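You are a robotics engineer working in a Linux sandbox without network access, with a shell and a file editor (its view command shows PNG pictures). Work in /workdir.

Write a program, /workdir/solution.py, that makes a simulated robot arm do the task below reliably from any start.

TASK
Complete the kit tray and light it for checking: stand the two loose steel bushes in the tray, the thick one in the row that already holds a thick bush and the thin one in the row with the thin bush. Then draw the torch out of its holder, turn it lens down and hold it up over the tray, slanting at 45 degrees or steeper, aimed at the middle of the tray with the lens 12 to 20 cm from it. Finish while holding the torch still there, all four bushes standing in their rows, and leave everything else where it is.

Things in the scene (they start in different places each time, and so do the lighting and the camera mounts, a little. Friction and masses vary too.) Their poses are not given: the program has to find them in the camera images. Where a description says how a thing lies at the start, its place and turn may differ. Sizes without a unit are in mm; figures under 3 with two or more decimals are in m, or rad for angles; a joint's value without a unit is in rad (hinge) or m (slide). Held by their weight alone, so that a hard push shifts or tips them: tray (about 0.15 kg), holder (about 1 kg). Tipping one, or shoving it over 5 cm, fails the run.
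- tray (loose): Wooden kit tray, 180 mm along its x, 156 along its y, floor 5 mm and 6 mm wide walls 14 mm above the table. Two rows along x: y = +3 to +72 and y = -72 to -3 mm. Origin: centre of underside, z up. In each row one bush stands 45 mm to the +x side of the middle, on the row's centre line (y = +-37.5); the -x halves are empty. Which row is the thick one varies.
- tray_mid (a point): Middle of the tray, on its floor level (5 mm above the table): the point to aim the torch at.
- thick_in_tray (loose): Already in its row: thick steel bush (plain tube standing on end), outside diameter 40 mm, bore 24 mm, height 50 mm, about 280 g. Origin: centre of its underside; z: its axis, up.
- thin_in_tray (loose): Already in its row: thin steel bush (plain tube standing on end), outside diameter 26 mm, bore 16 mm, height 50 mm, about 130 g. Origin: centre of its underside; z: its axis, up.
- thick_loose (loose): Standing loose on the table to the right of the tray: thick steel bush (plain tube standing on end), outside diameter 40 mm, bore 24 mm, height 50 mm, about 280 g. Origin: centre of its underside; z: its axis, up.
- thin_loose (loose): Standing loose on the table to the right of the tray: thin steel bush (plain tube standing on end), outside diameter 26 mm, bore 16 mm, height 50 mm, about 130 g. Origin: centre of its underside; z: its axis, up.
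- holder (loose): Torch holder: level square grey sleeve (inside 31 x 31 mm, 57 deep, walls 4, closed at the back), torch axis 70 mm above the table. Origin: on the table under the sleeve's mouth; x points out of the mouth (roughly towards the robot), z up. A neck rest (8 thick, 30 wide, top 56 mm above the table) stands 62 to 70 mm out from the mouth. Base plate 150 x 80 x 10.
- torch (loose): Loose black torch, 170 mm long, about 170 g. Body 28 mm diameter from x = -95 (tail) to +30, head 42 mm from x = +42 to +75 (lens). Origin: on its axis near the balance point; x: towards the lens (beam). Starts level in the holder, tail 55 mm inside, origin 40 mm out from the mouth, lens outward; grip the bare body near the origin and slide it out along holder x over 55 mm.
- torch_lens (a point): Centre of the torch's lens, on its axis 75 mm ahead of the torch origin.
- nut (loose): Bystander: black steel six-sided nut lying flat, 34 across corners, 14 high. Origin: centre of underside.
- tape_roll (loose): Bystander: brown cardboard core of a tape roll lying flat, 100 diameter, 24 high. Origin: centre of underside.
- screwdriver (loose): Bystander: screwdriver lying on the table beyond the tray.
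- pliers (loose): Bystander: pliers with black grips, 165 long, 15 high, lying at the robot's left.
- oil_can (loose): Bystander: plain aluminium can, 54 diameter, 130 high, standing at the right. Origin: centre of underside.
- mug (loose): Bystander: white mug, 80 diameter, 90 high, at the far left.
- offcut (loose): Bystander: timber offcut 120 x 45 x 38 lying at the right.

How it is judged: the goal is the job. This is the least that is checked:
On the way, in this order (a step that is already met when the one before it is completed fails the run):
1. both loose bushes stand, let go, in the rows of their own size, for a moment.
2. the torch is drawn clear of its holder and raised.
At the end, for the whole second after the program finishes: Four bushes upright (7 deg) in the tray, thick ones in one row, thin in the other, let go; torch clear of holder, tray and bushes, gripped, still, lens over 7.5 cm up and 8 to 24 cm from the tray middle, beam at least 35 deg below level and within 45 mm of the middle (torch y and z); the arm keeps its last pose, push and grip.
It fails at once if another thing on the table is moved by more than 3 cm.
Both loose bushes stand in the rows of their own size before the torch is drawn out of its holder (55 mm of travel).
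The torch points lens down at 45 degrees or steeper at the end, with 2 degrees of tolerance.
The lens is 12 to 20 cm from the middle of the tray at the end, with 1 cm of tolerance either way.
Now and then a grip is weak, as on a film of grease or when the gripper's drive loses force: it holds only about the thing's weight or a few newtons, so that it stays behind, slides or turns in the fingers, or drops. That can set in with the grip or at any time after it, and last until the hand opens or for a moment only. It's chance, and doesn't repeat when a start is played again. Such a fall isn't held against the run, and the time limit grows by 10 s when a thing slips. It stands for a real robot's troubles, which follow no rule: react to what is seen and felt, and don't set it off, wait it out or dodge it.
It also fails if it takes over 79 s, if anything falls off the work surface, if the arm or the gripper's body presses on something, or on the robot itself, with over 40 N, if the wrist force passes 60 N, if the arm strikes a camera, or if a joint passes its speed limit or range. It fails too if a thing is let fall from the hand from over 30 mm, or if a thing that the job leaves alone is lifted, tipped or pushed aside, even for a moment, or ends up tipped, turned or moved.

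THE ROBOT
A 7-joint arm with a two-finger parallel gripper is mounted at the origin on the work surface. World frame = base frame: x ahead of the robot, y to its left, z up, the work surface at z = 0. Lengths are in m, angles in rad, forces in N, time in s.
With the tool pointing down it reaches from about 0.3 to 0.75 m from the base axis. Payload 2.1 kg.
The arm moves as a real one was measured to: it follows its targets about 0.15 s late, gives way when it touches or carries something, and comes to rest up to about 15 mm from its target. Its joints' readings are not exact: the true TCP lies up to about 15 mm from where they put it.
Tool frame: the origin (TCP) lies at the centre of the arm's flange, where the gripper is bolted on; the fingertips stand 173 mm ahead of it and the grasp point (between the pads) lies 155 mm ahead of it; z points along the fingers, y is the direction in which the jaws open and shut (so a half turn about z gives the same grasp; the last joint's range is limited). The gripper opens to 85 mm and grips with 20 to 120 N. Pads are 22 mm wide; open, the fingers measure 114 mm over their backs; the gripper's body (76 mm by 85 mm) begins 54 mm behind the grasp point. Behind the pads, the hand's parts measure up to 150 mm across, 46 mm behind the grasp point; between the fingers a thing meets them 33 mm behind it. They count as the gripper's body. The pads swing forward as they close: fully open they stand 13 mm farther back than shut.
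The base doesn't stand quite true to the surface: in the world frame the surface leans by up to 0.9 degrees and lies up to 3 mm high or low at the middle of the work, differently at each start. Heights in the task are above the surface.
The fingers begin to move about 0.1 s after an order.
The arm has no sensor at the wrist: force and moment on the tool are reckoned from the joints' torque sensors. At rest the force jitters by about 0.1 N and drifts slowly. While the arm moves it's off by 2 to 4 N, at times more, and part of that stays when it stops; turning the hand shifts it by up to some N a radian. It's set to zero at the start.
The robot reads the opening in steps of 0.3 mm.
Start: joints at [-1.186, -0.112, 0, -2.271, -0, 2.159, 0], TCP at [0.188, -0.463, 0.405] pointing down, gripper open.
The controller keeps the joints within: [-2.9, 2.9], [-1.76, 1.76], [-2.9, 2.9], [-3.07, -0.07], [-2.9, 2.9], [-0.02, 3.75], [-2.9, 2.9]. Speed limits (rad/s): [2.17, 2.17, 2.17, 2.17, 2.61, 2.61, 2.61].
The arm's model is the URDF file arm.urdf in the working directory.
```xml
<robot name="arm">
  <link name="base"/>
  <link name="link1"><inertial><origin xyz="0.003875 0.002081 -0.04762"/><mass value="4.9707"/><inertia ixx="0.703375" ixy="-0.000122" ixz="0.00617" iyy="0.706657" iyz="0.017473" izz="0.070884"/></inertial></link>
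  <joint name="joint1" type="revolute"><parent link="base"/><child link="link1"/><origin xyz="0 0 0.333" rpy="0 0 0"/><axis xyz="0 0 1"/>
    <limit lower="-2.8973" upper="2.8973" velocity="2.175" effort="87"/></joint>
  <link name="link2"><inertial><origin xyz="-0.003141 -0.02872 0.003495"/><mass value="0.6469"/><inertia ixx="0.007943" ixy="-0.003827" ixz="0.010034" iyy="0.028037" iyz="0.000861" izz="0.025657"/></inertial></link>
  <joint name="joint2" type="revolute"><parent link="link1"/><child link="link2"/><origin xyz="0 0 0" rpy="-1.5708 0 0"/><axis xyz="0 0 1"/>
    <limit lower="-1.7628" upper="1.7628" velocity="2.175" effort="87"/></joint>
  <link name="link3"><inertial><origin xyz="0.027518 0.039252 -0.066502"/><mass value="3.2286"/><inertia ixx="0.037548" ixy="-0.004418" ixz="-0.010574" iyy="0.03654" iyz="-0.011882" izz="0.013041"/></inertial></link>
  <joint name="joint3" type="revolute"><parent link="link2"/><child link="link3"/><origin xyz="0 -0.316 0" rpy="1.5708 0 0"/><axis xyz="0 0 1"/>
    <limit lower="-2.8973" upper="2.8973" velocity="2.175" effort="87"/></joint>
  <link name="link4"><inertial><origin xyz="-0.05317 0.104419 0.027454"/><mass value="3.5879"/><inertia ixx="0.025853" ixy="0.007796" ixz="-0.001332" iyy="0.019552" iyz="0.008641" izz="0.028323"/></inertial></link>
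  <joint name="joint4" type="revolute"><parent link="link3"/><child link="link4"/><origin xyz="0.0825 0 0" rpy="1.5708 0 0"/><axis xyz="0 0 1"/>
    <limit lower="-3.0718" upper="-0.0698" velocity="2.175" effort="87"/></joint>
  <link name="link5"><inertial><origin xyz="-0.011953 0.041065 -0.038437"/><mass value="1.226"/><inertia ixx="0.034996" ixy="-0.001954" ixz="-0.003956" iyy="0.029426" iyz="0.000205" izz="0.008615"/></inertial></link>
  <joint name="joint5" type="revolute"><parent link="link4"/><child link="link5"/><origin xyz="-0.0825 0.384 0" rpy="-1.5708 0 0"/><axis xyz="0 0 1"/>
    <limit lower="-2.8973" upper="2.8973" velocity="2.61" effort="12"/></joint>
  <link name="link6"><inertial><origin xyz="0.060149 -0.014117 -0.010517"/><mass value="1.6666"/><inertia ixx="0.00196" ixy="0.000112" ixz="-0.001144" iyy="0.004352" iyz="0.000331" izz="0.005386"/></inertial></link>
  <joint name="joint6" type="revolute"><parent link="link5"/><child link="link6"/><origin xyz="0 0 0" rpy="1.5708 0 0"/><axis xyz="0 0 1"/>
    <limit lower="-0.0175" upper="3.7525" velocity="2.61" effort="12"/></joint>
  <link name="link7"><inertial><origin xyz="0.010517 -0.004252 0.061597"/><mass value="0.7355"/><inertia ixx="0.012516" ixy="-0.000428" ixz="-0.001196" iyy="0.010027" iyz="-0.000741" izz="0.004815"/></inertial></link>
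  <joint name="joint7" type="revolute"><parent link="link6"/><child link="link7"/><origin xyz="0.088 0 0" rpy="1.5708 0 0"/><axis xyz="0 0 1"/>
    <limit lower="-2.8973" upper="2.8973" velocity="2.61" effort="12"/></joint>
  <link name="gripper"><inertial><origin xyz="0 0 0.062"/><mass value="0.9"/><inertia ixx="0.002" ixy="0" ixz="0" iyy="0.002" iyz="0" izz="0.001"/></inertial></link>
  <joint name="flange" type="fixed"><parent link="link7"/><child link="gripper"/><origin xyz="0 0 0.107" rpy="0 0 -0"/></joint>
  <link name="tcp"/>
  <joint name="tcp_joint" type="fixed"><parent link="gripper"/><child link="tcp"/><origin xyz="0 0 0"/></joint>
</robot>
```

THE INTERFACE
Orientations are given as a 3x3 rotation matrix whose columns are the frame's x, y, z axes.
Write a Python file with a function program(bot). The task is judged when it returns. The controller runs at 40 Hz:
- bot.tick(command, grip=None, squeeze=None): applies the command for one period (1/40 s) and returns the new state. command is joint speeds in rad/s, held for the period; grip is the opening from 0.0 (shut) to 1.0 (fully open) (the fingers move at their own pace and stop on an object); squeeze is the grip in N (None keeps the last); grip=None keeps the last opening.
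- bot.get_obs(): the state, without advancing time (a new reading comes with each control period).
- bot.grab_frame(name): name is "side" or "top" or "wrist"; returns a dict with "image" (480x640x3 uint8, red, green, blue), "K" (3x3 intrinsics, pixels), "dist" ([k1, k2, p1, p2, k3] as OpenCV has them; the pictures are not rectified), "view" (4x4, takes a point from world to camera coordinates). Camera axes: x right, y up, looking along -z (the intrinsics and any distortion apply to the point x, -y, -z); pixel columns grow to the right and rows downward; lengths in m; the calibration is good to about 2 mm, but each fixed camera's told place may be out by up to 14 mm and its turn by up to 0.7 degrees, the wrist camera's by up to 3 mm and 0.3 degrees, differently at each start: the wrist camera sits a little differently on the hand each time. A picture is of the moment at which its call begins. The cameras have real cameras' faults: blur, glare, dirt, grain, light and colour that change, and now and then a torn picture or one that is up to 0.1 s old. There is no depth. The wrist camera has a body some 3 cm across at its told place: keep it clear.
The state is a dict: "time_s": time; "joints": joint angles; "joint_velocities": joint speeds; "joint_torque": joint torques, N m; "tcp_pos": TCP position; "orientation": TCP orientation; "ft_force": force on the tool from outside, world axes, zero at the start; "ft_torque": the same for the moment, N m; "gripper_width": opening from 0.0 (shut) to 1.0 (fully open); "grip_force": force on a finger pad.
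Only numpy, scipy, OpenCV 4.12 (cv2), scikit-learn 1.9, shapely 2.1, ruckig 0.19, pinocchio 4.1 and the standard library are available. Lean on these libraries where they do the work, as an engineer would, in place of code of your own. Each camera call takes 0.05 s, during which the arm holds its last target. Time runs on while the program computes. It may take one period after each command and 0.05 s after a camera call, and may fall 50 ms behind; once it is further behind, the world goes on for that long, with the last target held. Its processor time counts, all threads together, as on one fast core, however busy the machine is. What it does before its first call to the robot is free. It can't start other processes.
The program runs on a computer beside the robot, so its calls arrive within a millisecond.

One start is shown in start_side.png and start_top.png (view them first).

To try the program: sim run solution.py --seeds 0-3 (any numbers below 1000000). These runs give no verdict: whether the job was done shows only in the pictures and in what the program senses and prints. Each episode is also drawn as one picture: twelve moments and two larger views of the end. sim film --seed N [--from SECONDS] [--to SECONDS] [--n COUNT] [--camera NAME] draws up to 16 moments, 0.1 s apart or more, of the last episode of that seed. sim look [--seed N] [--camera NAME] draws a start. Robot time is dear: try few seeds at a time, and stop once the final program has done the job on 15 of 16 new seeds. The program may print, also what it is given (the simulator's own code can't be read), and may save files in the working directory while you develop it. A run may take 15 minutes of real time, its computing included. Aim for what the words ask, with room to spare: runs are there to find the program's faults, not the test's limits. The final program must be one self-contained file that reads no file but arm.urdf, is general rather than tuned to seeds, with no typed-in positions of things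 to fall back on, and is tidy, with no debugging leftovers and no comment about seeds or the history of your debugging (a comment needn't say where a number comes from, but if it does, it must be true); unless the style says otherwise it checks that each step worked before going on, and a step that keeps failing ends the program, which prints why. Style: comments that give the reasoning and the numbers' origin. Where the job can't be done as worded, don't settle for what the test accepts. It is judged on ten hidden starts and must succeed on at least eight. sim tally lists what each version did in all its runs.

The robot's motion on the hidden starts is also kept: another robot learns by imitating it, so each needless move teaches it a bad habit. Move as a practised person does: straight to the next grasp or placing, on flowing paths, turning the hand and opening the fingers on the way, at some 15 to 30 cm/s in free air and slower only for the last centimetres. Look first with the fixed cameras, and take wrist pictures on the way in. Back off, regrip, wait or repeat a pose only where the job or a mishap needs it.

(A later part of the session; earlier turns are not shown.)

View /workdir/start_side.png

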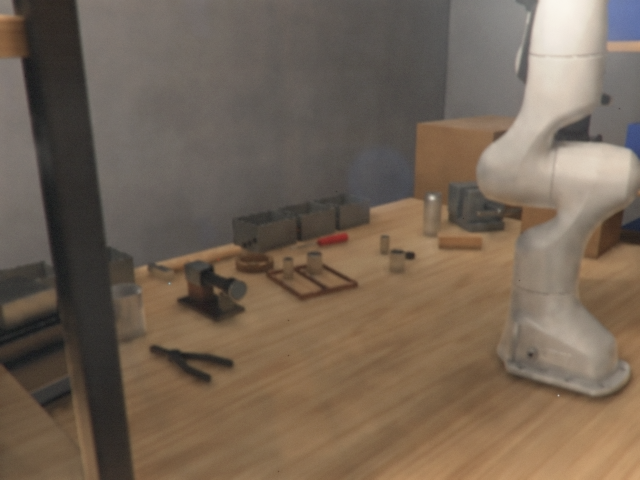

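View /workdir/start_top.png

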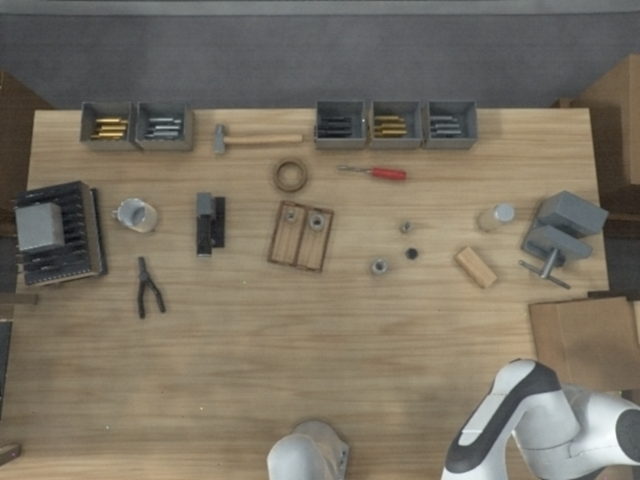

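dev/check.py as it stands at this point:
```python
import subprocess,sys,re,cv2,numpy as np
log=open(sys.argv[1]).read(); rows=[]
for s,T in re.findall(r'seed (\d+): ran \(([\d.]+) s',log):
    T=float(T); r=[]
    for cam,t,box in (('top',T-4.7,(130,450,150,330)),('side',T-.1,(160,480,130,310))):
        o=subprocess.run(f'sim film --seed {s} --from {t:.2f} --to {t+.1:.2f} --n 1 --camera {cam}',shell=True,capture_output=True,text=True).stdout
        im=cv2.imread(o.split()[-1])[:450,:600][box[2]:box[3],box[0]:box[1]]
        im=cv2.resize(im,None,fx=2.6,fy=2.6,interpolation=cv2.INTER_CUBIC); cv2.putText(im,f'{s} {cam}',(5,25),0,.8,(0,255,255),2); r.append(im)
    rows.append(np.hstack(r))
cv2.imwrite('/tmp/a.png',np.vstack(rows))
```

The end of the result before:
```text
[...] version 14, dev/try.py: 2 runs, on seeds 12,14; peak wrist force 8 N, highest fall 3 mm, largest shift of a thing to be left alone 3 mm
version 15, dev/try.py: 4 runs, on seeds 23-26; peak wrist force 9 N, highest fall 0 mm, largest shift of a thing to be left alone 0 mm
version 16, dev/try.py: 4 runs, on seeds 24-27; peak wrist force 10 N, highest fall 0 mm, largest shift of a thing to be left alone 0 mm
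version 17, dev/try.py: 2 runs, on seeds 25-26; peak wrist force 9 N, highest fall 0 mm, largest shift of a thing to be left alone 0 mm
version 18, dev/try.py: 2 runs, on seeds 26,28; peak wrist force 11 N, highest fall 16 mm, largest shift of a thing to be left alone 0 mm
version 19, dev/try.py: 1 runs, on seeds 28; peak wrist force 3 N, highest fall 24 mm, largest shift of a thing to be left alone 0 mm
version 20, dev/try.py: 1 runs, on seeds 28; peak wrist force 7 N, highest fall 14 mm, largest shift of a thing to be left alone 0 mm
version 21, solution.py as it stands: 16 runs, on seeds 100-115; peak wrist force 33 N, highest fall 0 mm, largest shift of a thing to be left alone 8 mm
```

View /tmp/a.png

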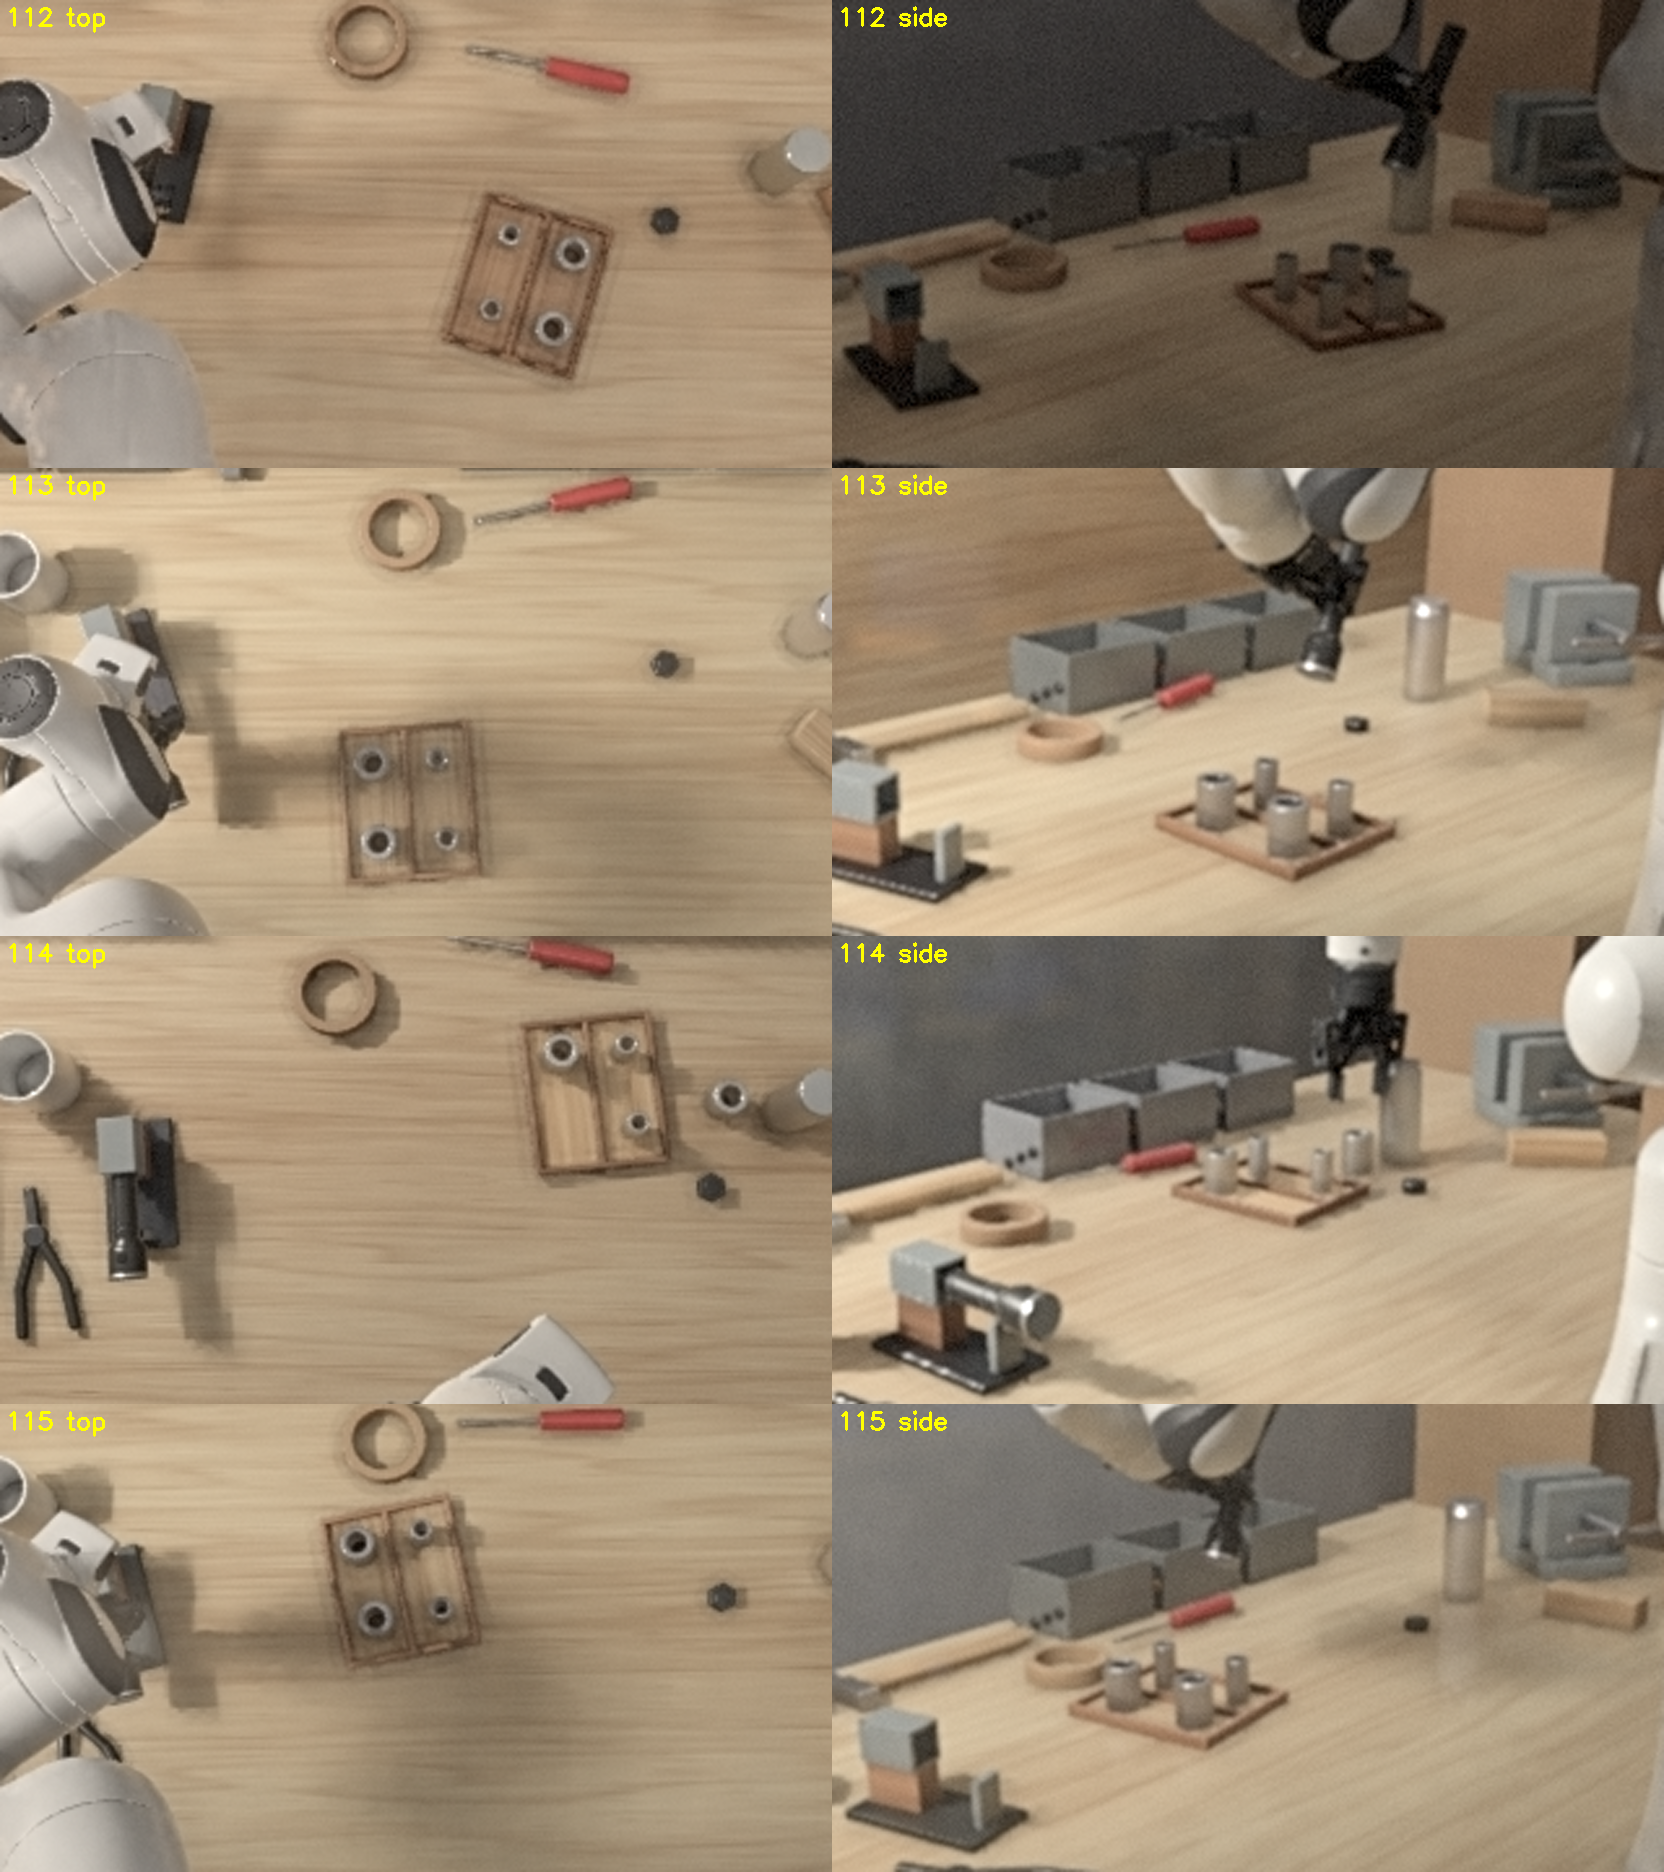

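```bash
cd /workdir; cat > dev/f114.py <<'E'
import subprocess,cv2,numpy as np
def fr(s,cam,t):
    o=subprocess.run(f'sim film --seed {s} --from {t:.2f} --to {t+.1:.2f} --n 1 --camera {cam}',shell=True,capture_output=True,text=True).stdout
    return cv2.imread(o.split()[-1])[:450,:600]
z=lambda im,x,y,k=3:cv2.resize(im[y:y+450//k,x:x+600//k],(600,450),interpolation=cv2.INTER_CUBIC)
ims=[z(fr(114,'top',0),300,130),z(fr(114,'top',42),300,130),fr(114,'wrist',4.0),fr(114,'wrist',15.55),z(fr(114,'side',15.55),280,120),fr(114,'wrist',21.45),fr(115,'wrist',3.3),fr(115,'wrist',3.6),fr(115,'wrist',4.8)]
cv2.imwrite('/tmp/a.png',np.vstack([np.hstack(ims[i:i+3]) for i in (0,3,6)]))
E
python3 dev/f114.py
```

View /tmp/a.png

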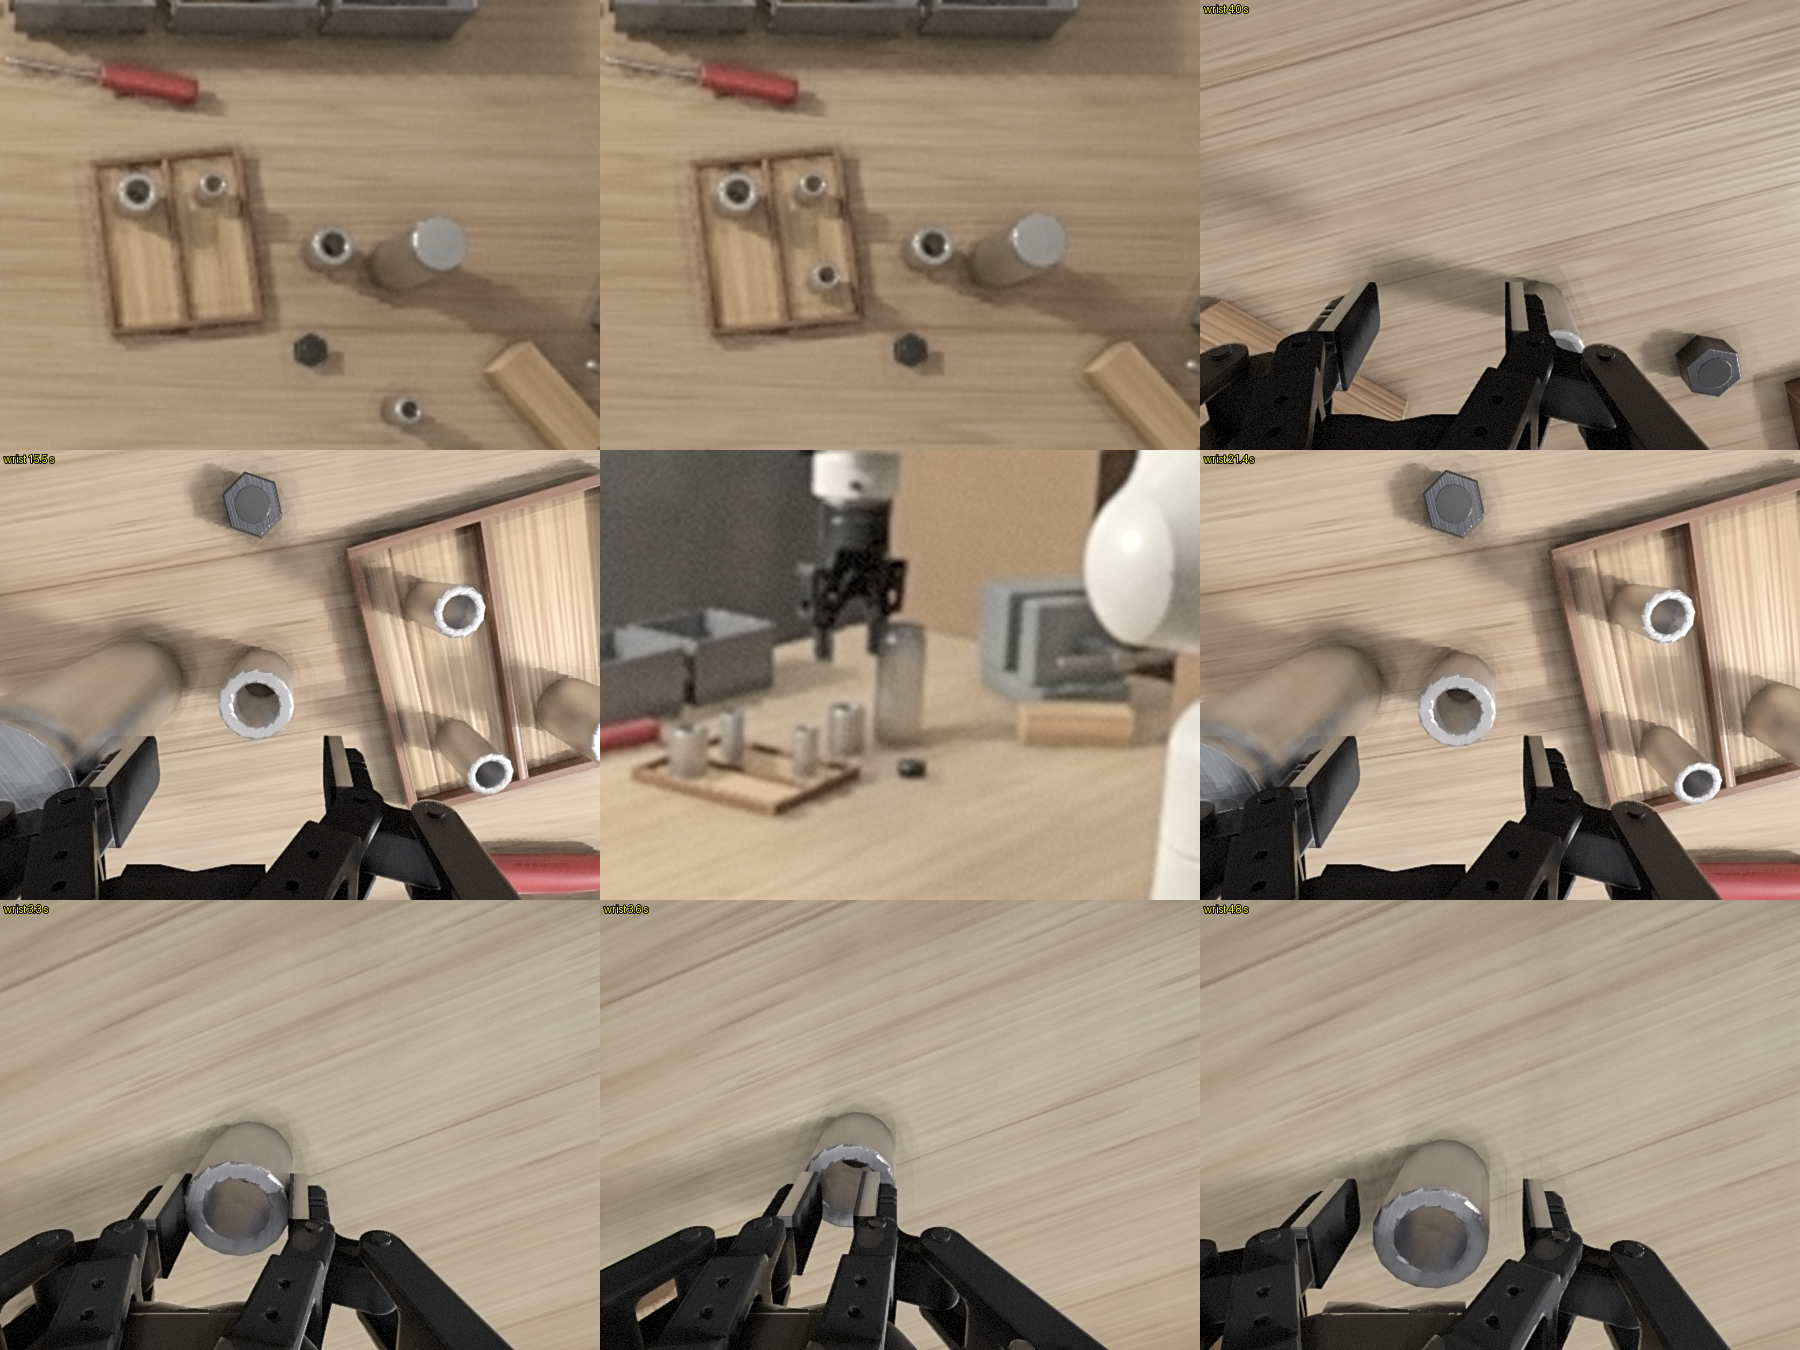

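```bash
cd /workdir; cat > dev/shift.py <<'E'
import subprocess,cv2,numpy as np,re,sys
from concurrent.futures import ThreadPoolExecutor
def fr(s,cam,t):
    o=subprocess.run(f'sim film --seed {s} --from {t:.2f} --to {t+.1:.2f} --n 1 --camera {cam}',shell=True,capture_output=True,text=True).stdout
    return cv2.imread(o.split()[-1])[:450,:600]
log=''.join(open(f).read() for f in sys.argv[1:]); ims=[]
for s,T in re.findall(r'seed (\d+): ran \(([\d.]+) s',log):
    a,b,c=(cv2.cvtColor(fr(s,'top',t),6).astype(np.float32) for t in (0,float(T)-4.7,float(T)-.1))
    b[:,:260]=c[:,:260]
    n=lambda g:np.clip(128+150*np.log((g+5)/(cv2.blur(g,(61,61))+5)),0,255).astype(np.uint8)
    im=cv2.resize(np.dstack([n(b),n(b),n(a)])[150:330,90:510],None,fx=2.2,fy=2.2,interpolation=cv2.INTER_CUBIC); cv2.putText(im,s,(5,25),0,.8,(0,255,255),2); ims.append(im)
for k in range(0,len(ims),8): cv2.imwrite(f'/tmp/s{k//8}.png',np.vstack([np.hstack(ims[i:i+2]) for i in range(k,k+8,2)]))
E
python3 dev/shift.py /tmp/v0 /tmp/v1 /tmp/v2 /tmp/v3; sim film --seed 114 --from 15.3 --to 16.4 --n 12 --camera wrist
```

View /tmp/s0.png

View /tmp/s1.png

```text
picture: /workdir/pics/part_92_114.png
```

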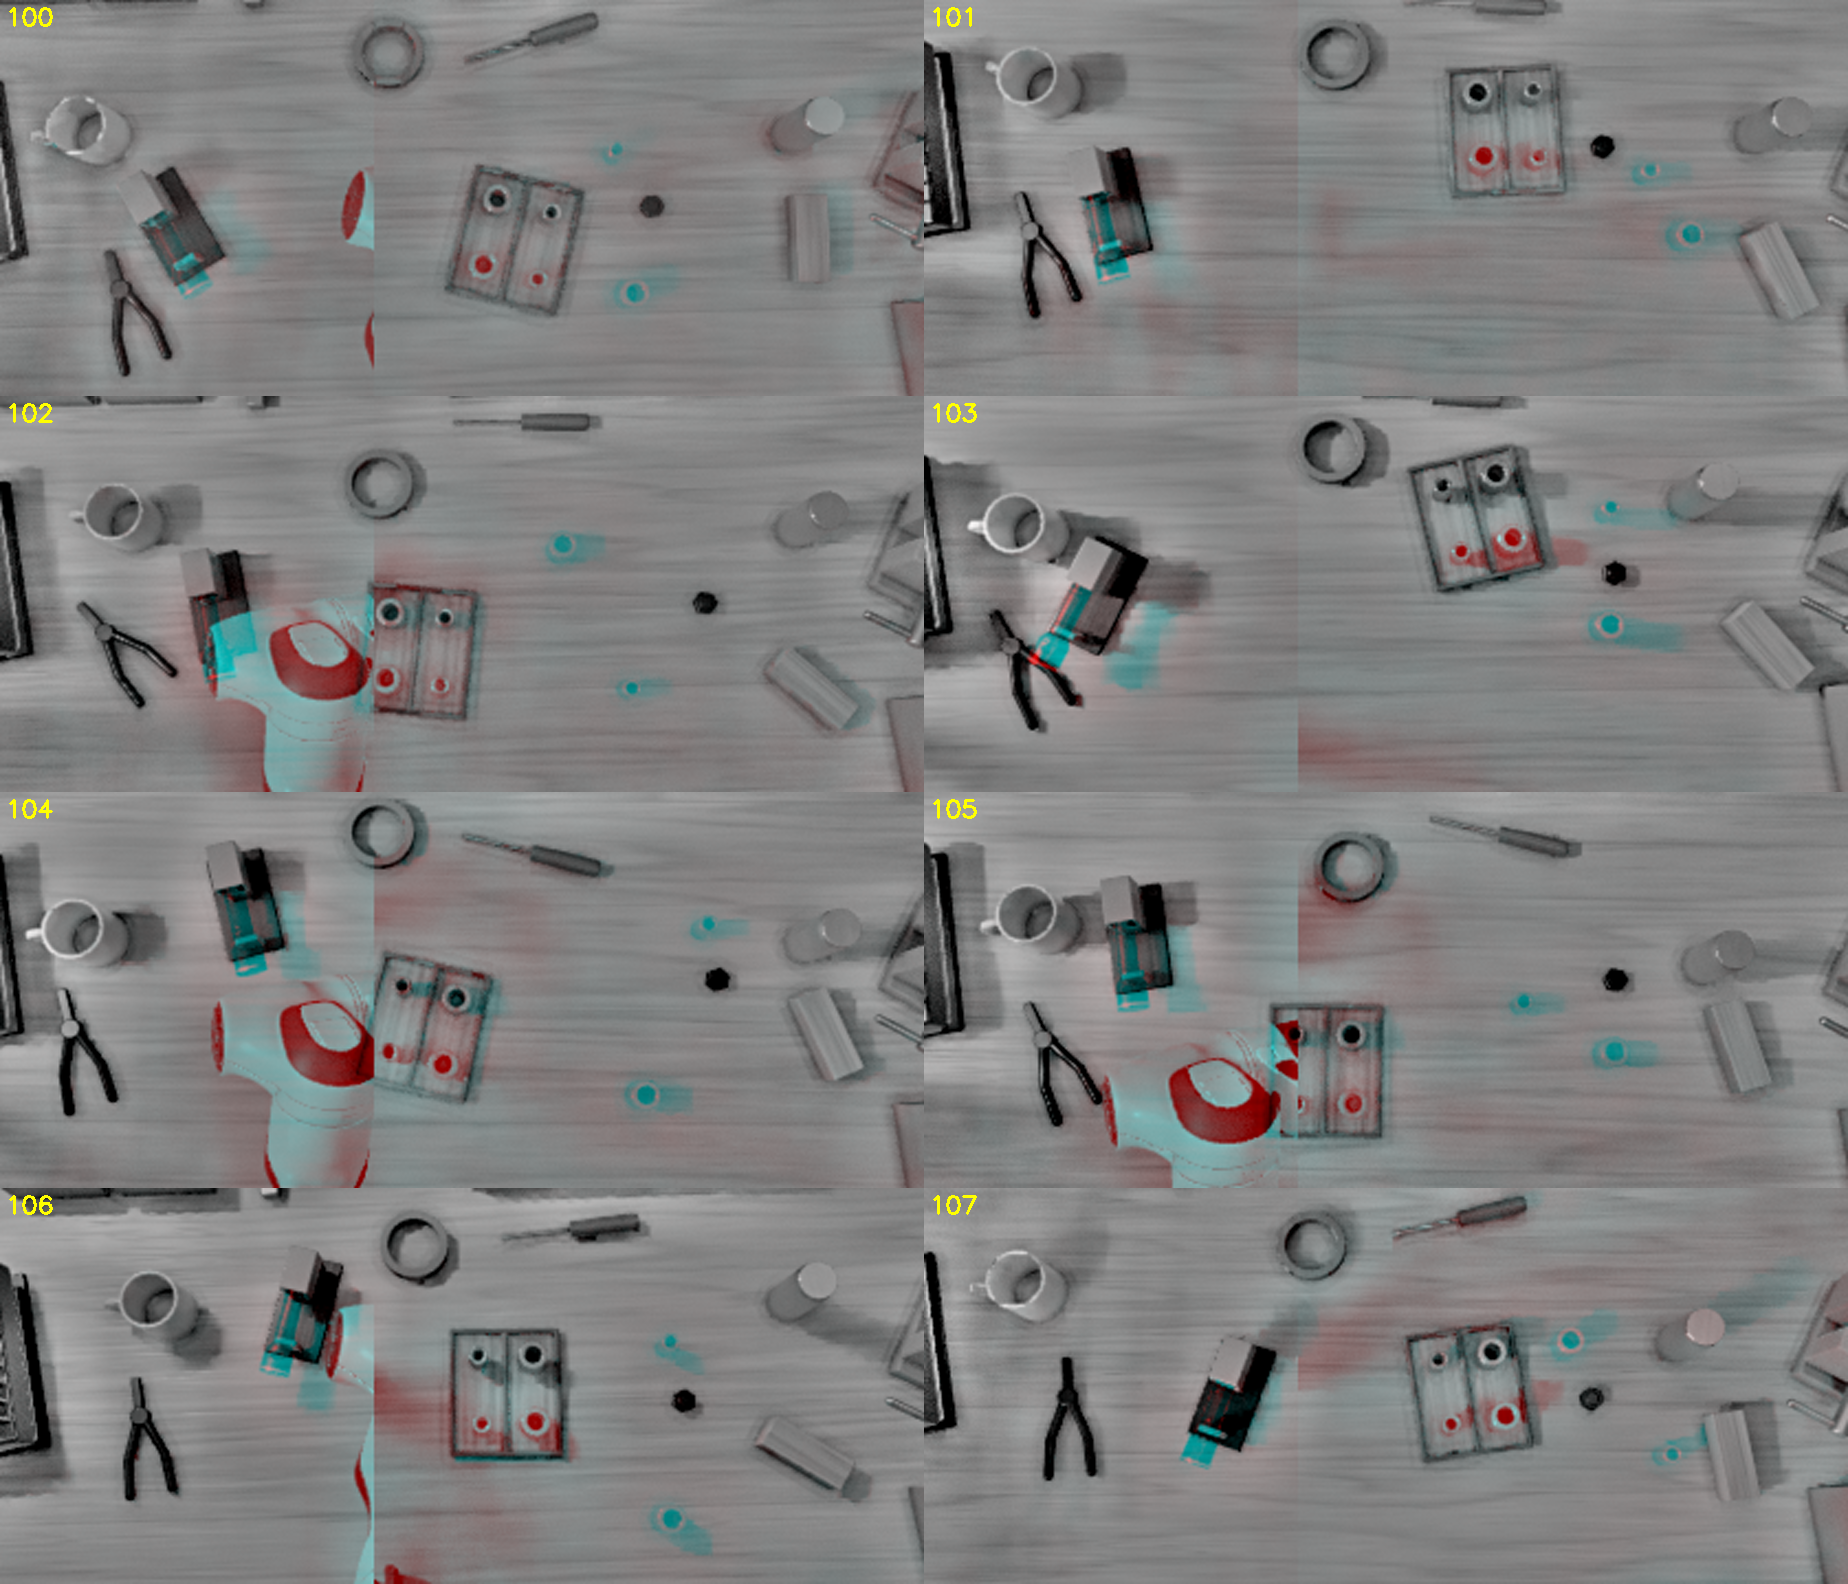

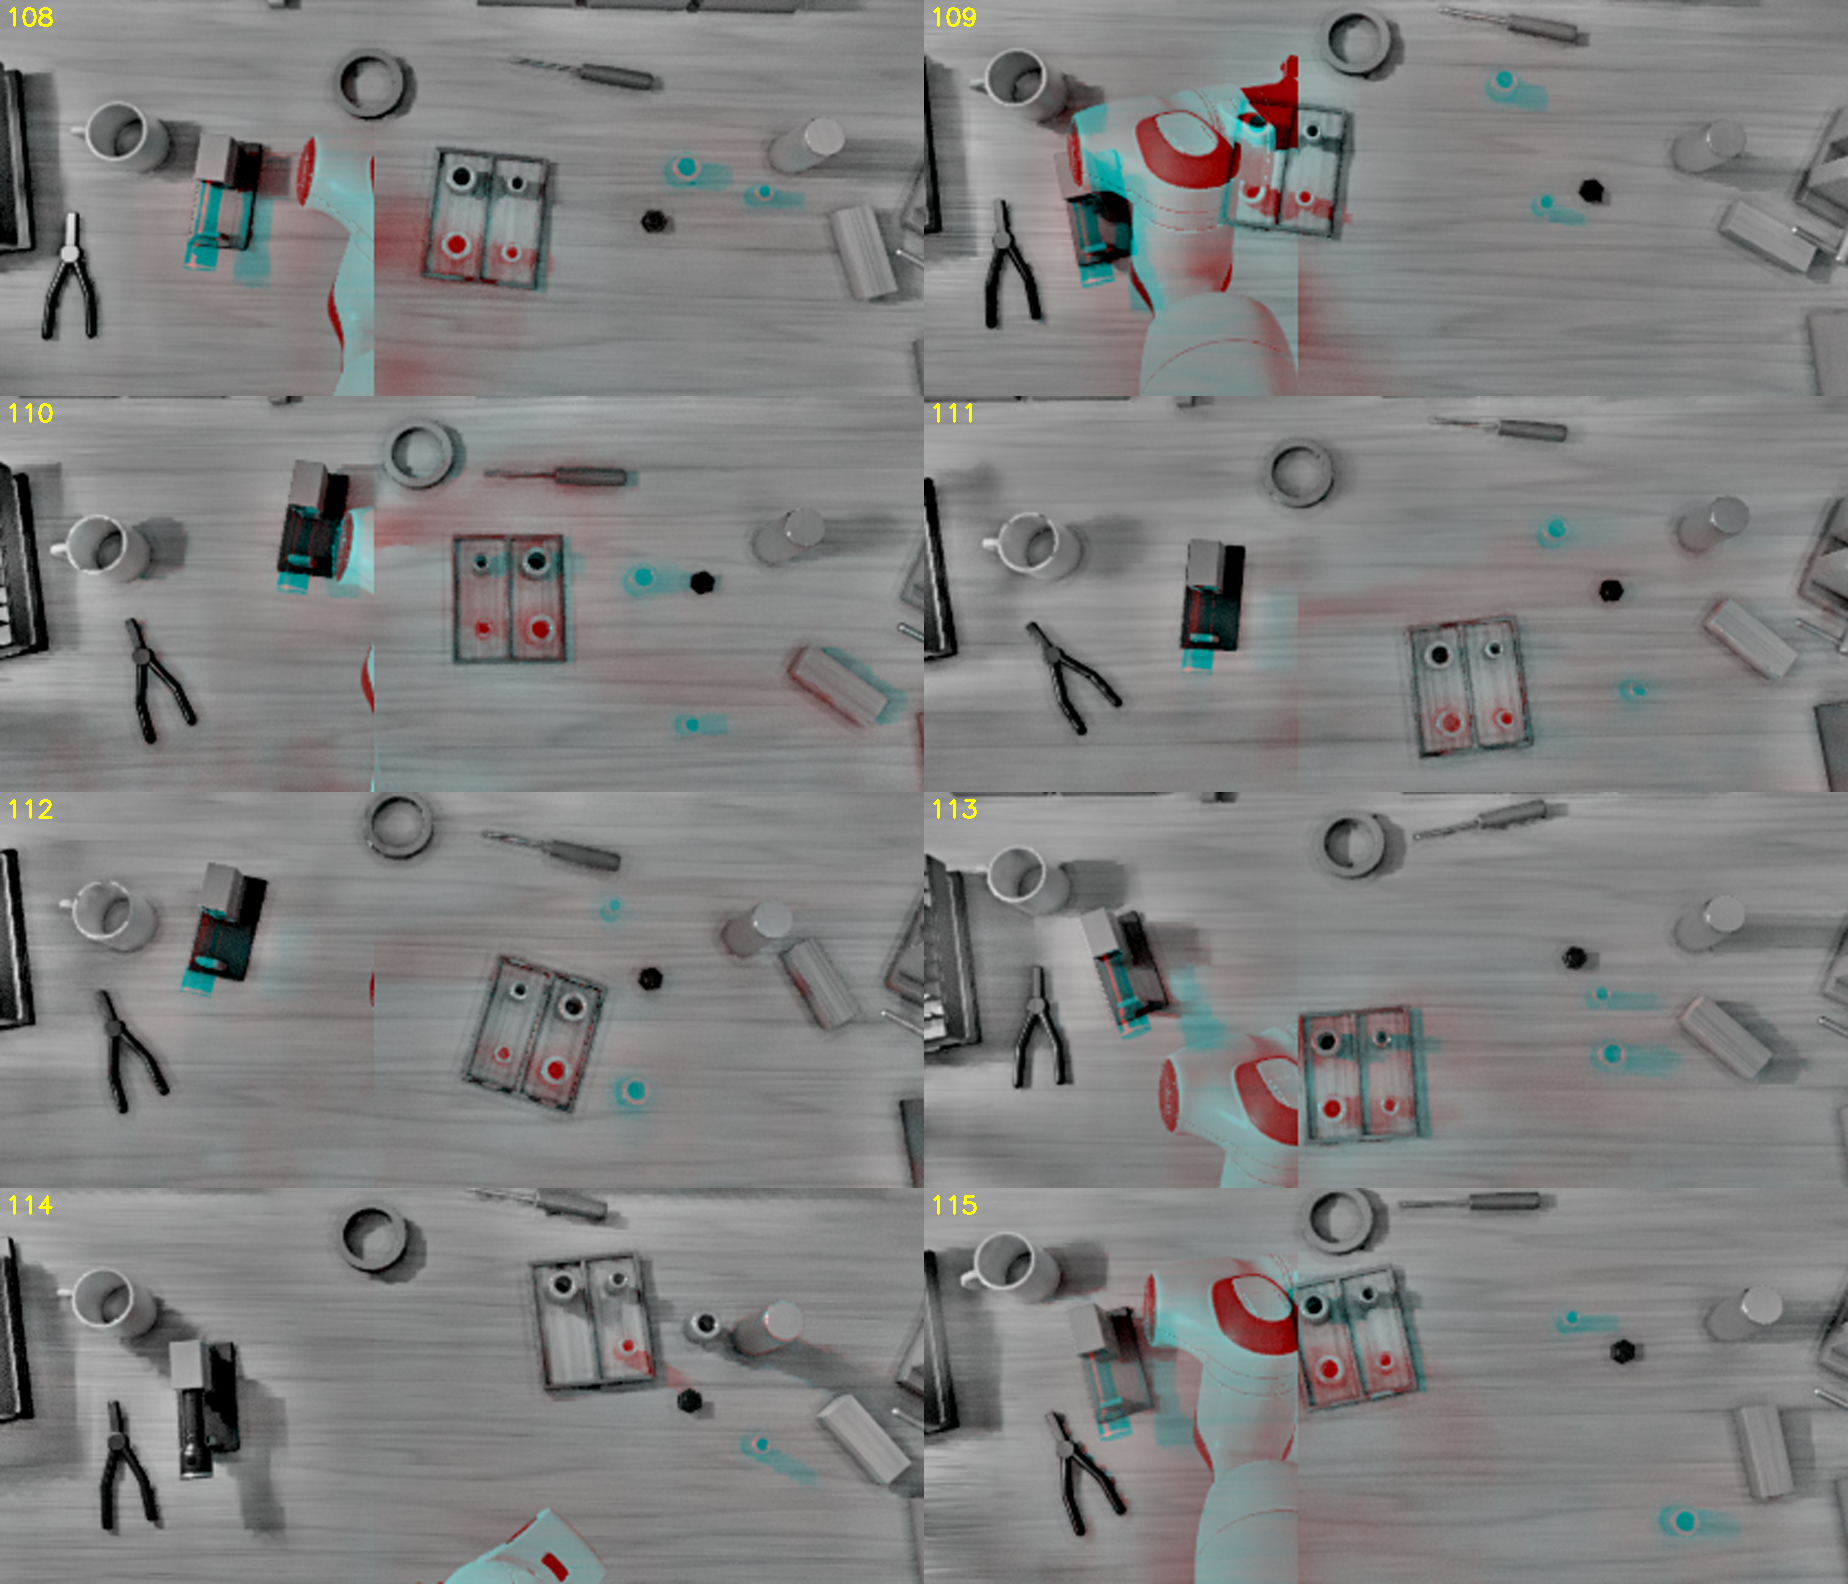

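```bash
cd /workdir; cat > dev/f114b.py <<'E'
import subprocess,cv2,numpy as np
def fr(s,cam,t):
    o=subprocess.run(f'sim film --seed {s} --from {t:.2f} --to {t+.1:.2f} --n 1 --camera {cam}',shell=True,capture_output=True,text=True).stdout
    return cv2.imread(o.split()[-1])[:450,:600]
ims=[]
for t0 in (15.6,21.5,45.3):
  for d in (-.4,0,.1,.2,.3,.4,.6,1.0):
    im=cv2.resize(fr(114,'side',t0+d)[155:230,360:405],None,fx=5,fy=5,interpolation=cv2.INTER_CUBIC); cv2.putText(im,'%.1f'%(t0+d),(5,25),0,.8,(0,255,255),2); ims.append(im)
cv2.imwrite('/tmp/a.png',np.vstack([np.hstack(ims[i:i+8]) for i in (0,8,16)]))
E
python3 dev/f114b.py
```

View /tmp/a.png

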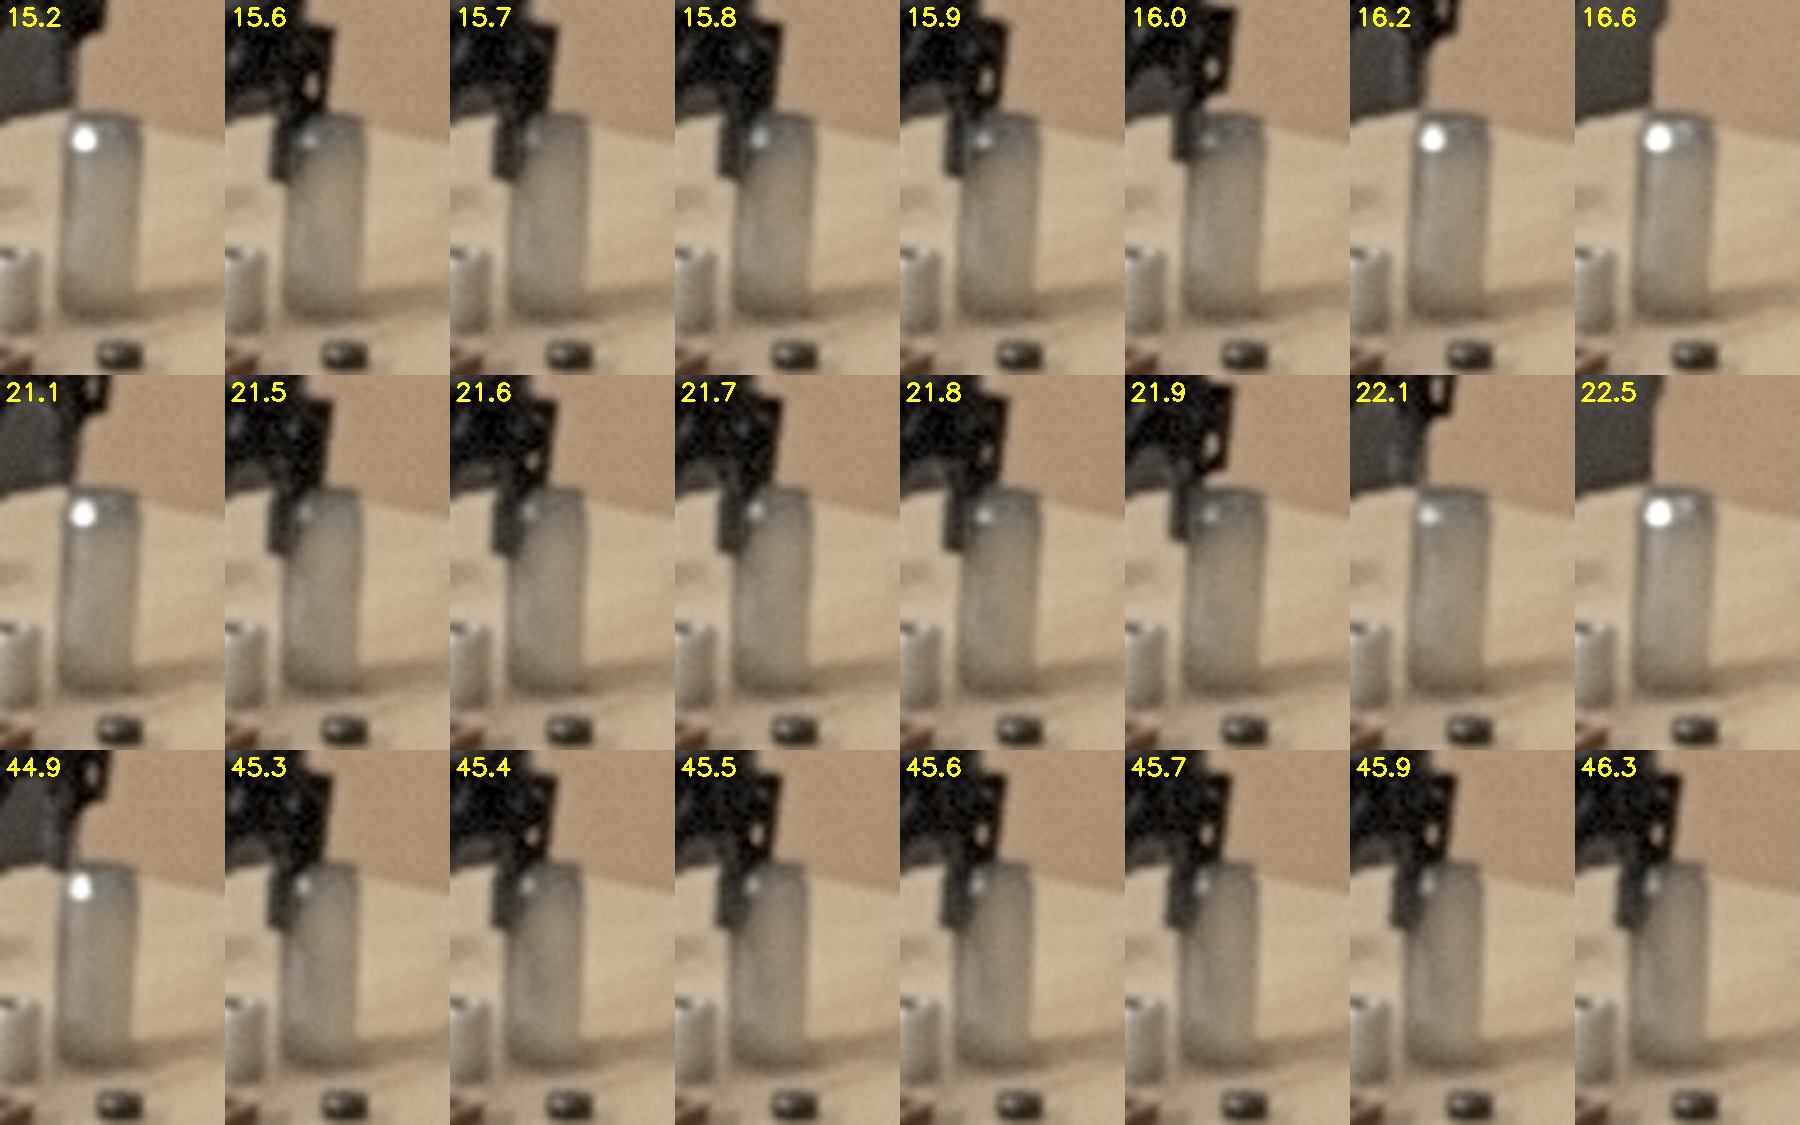

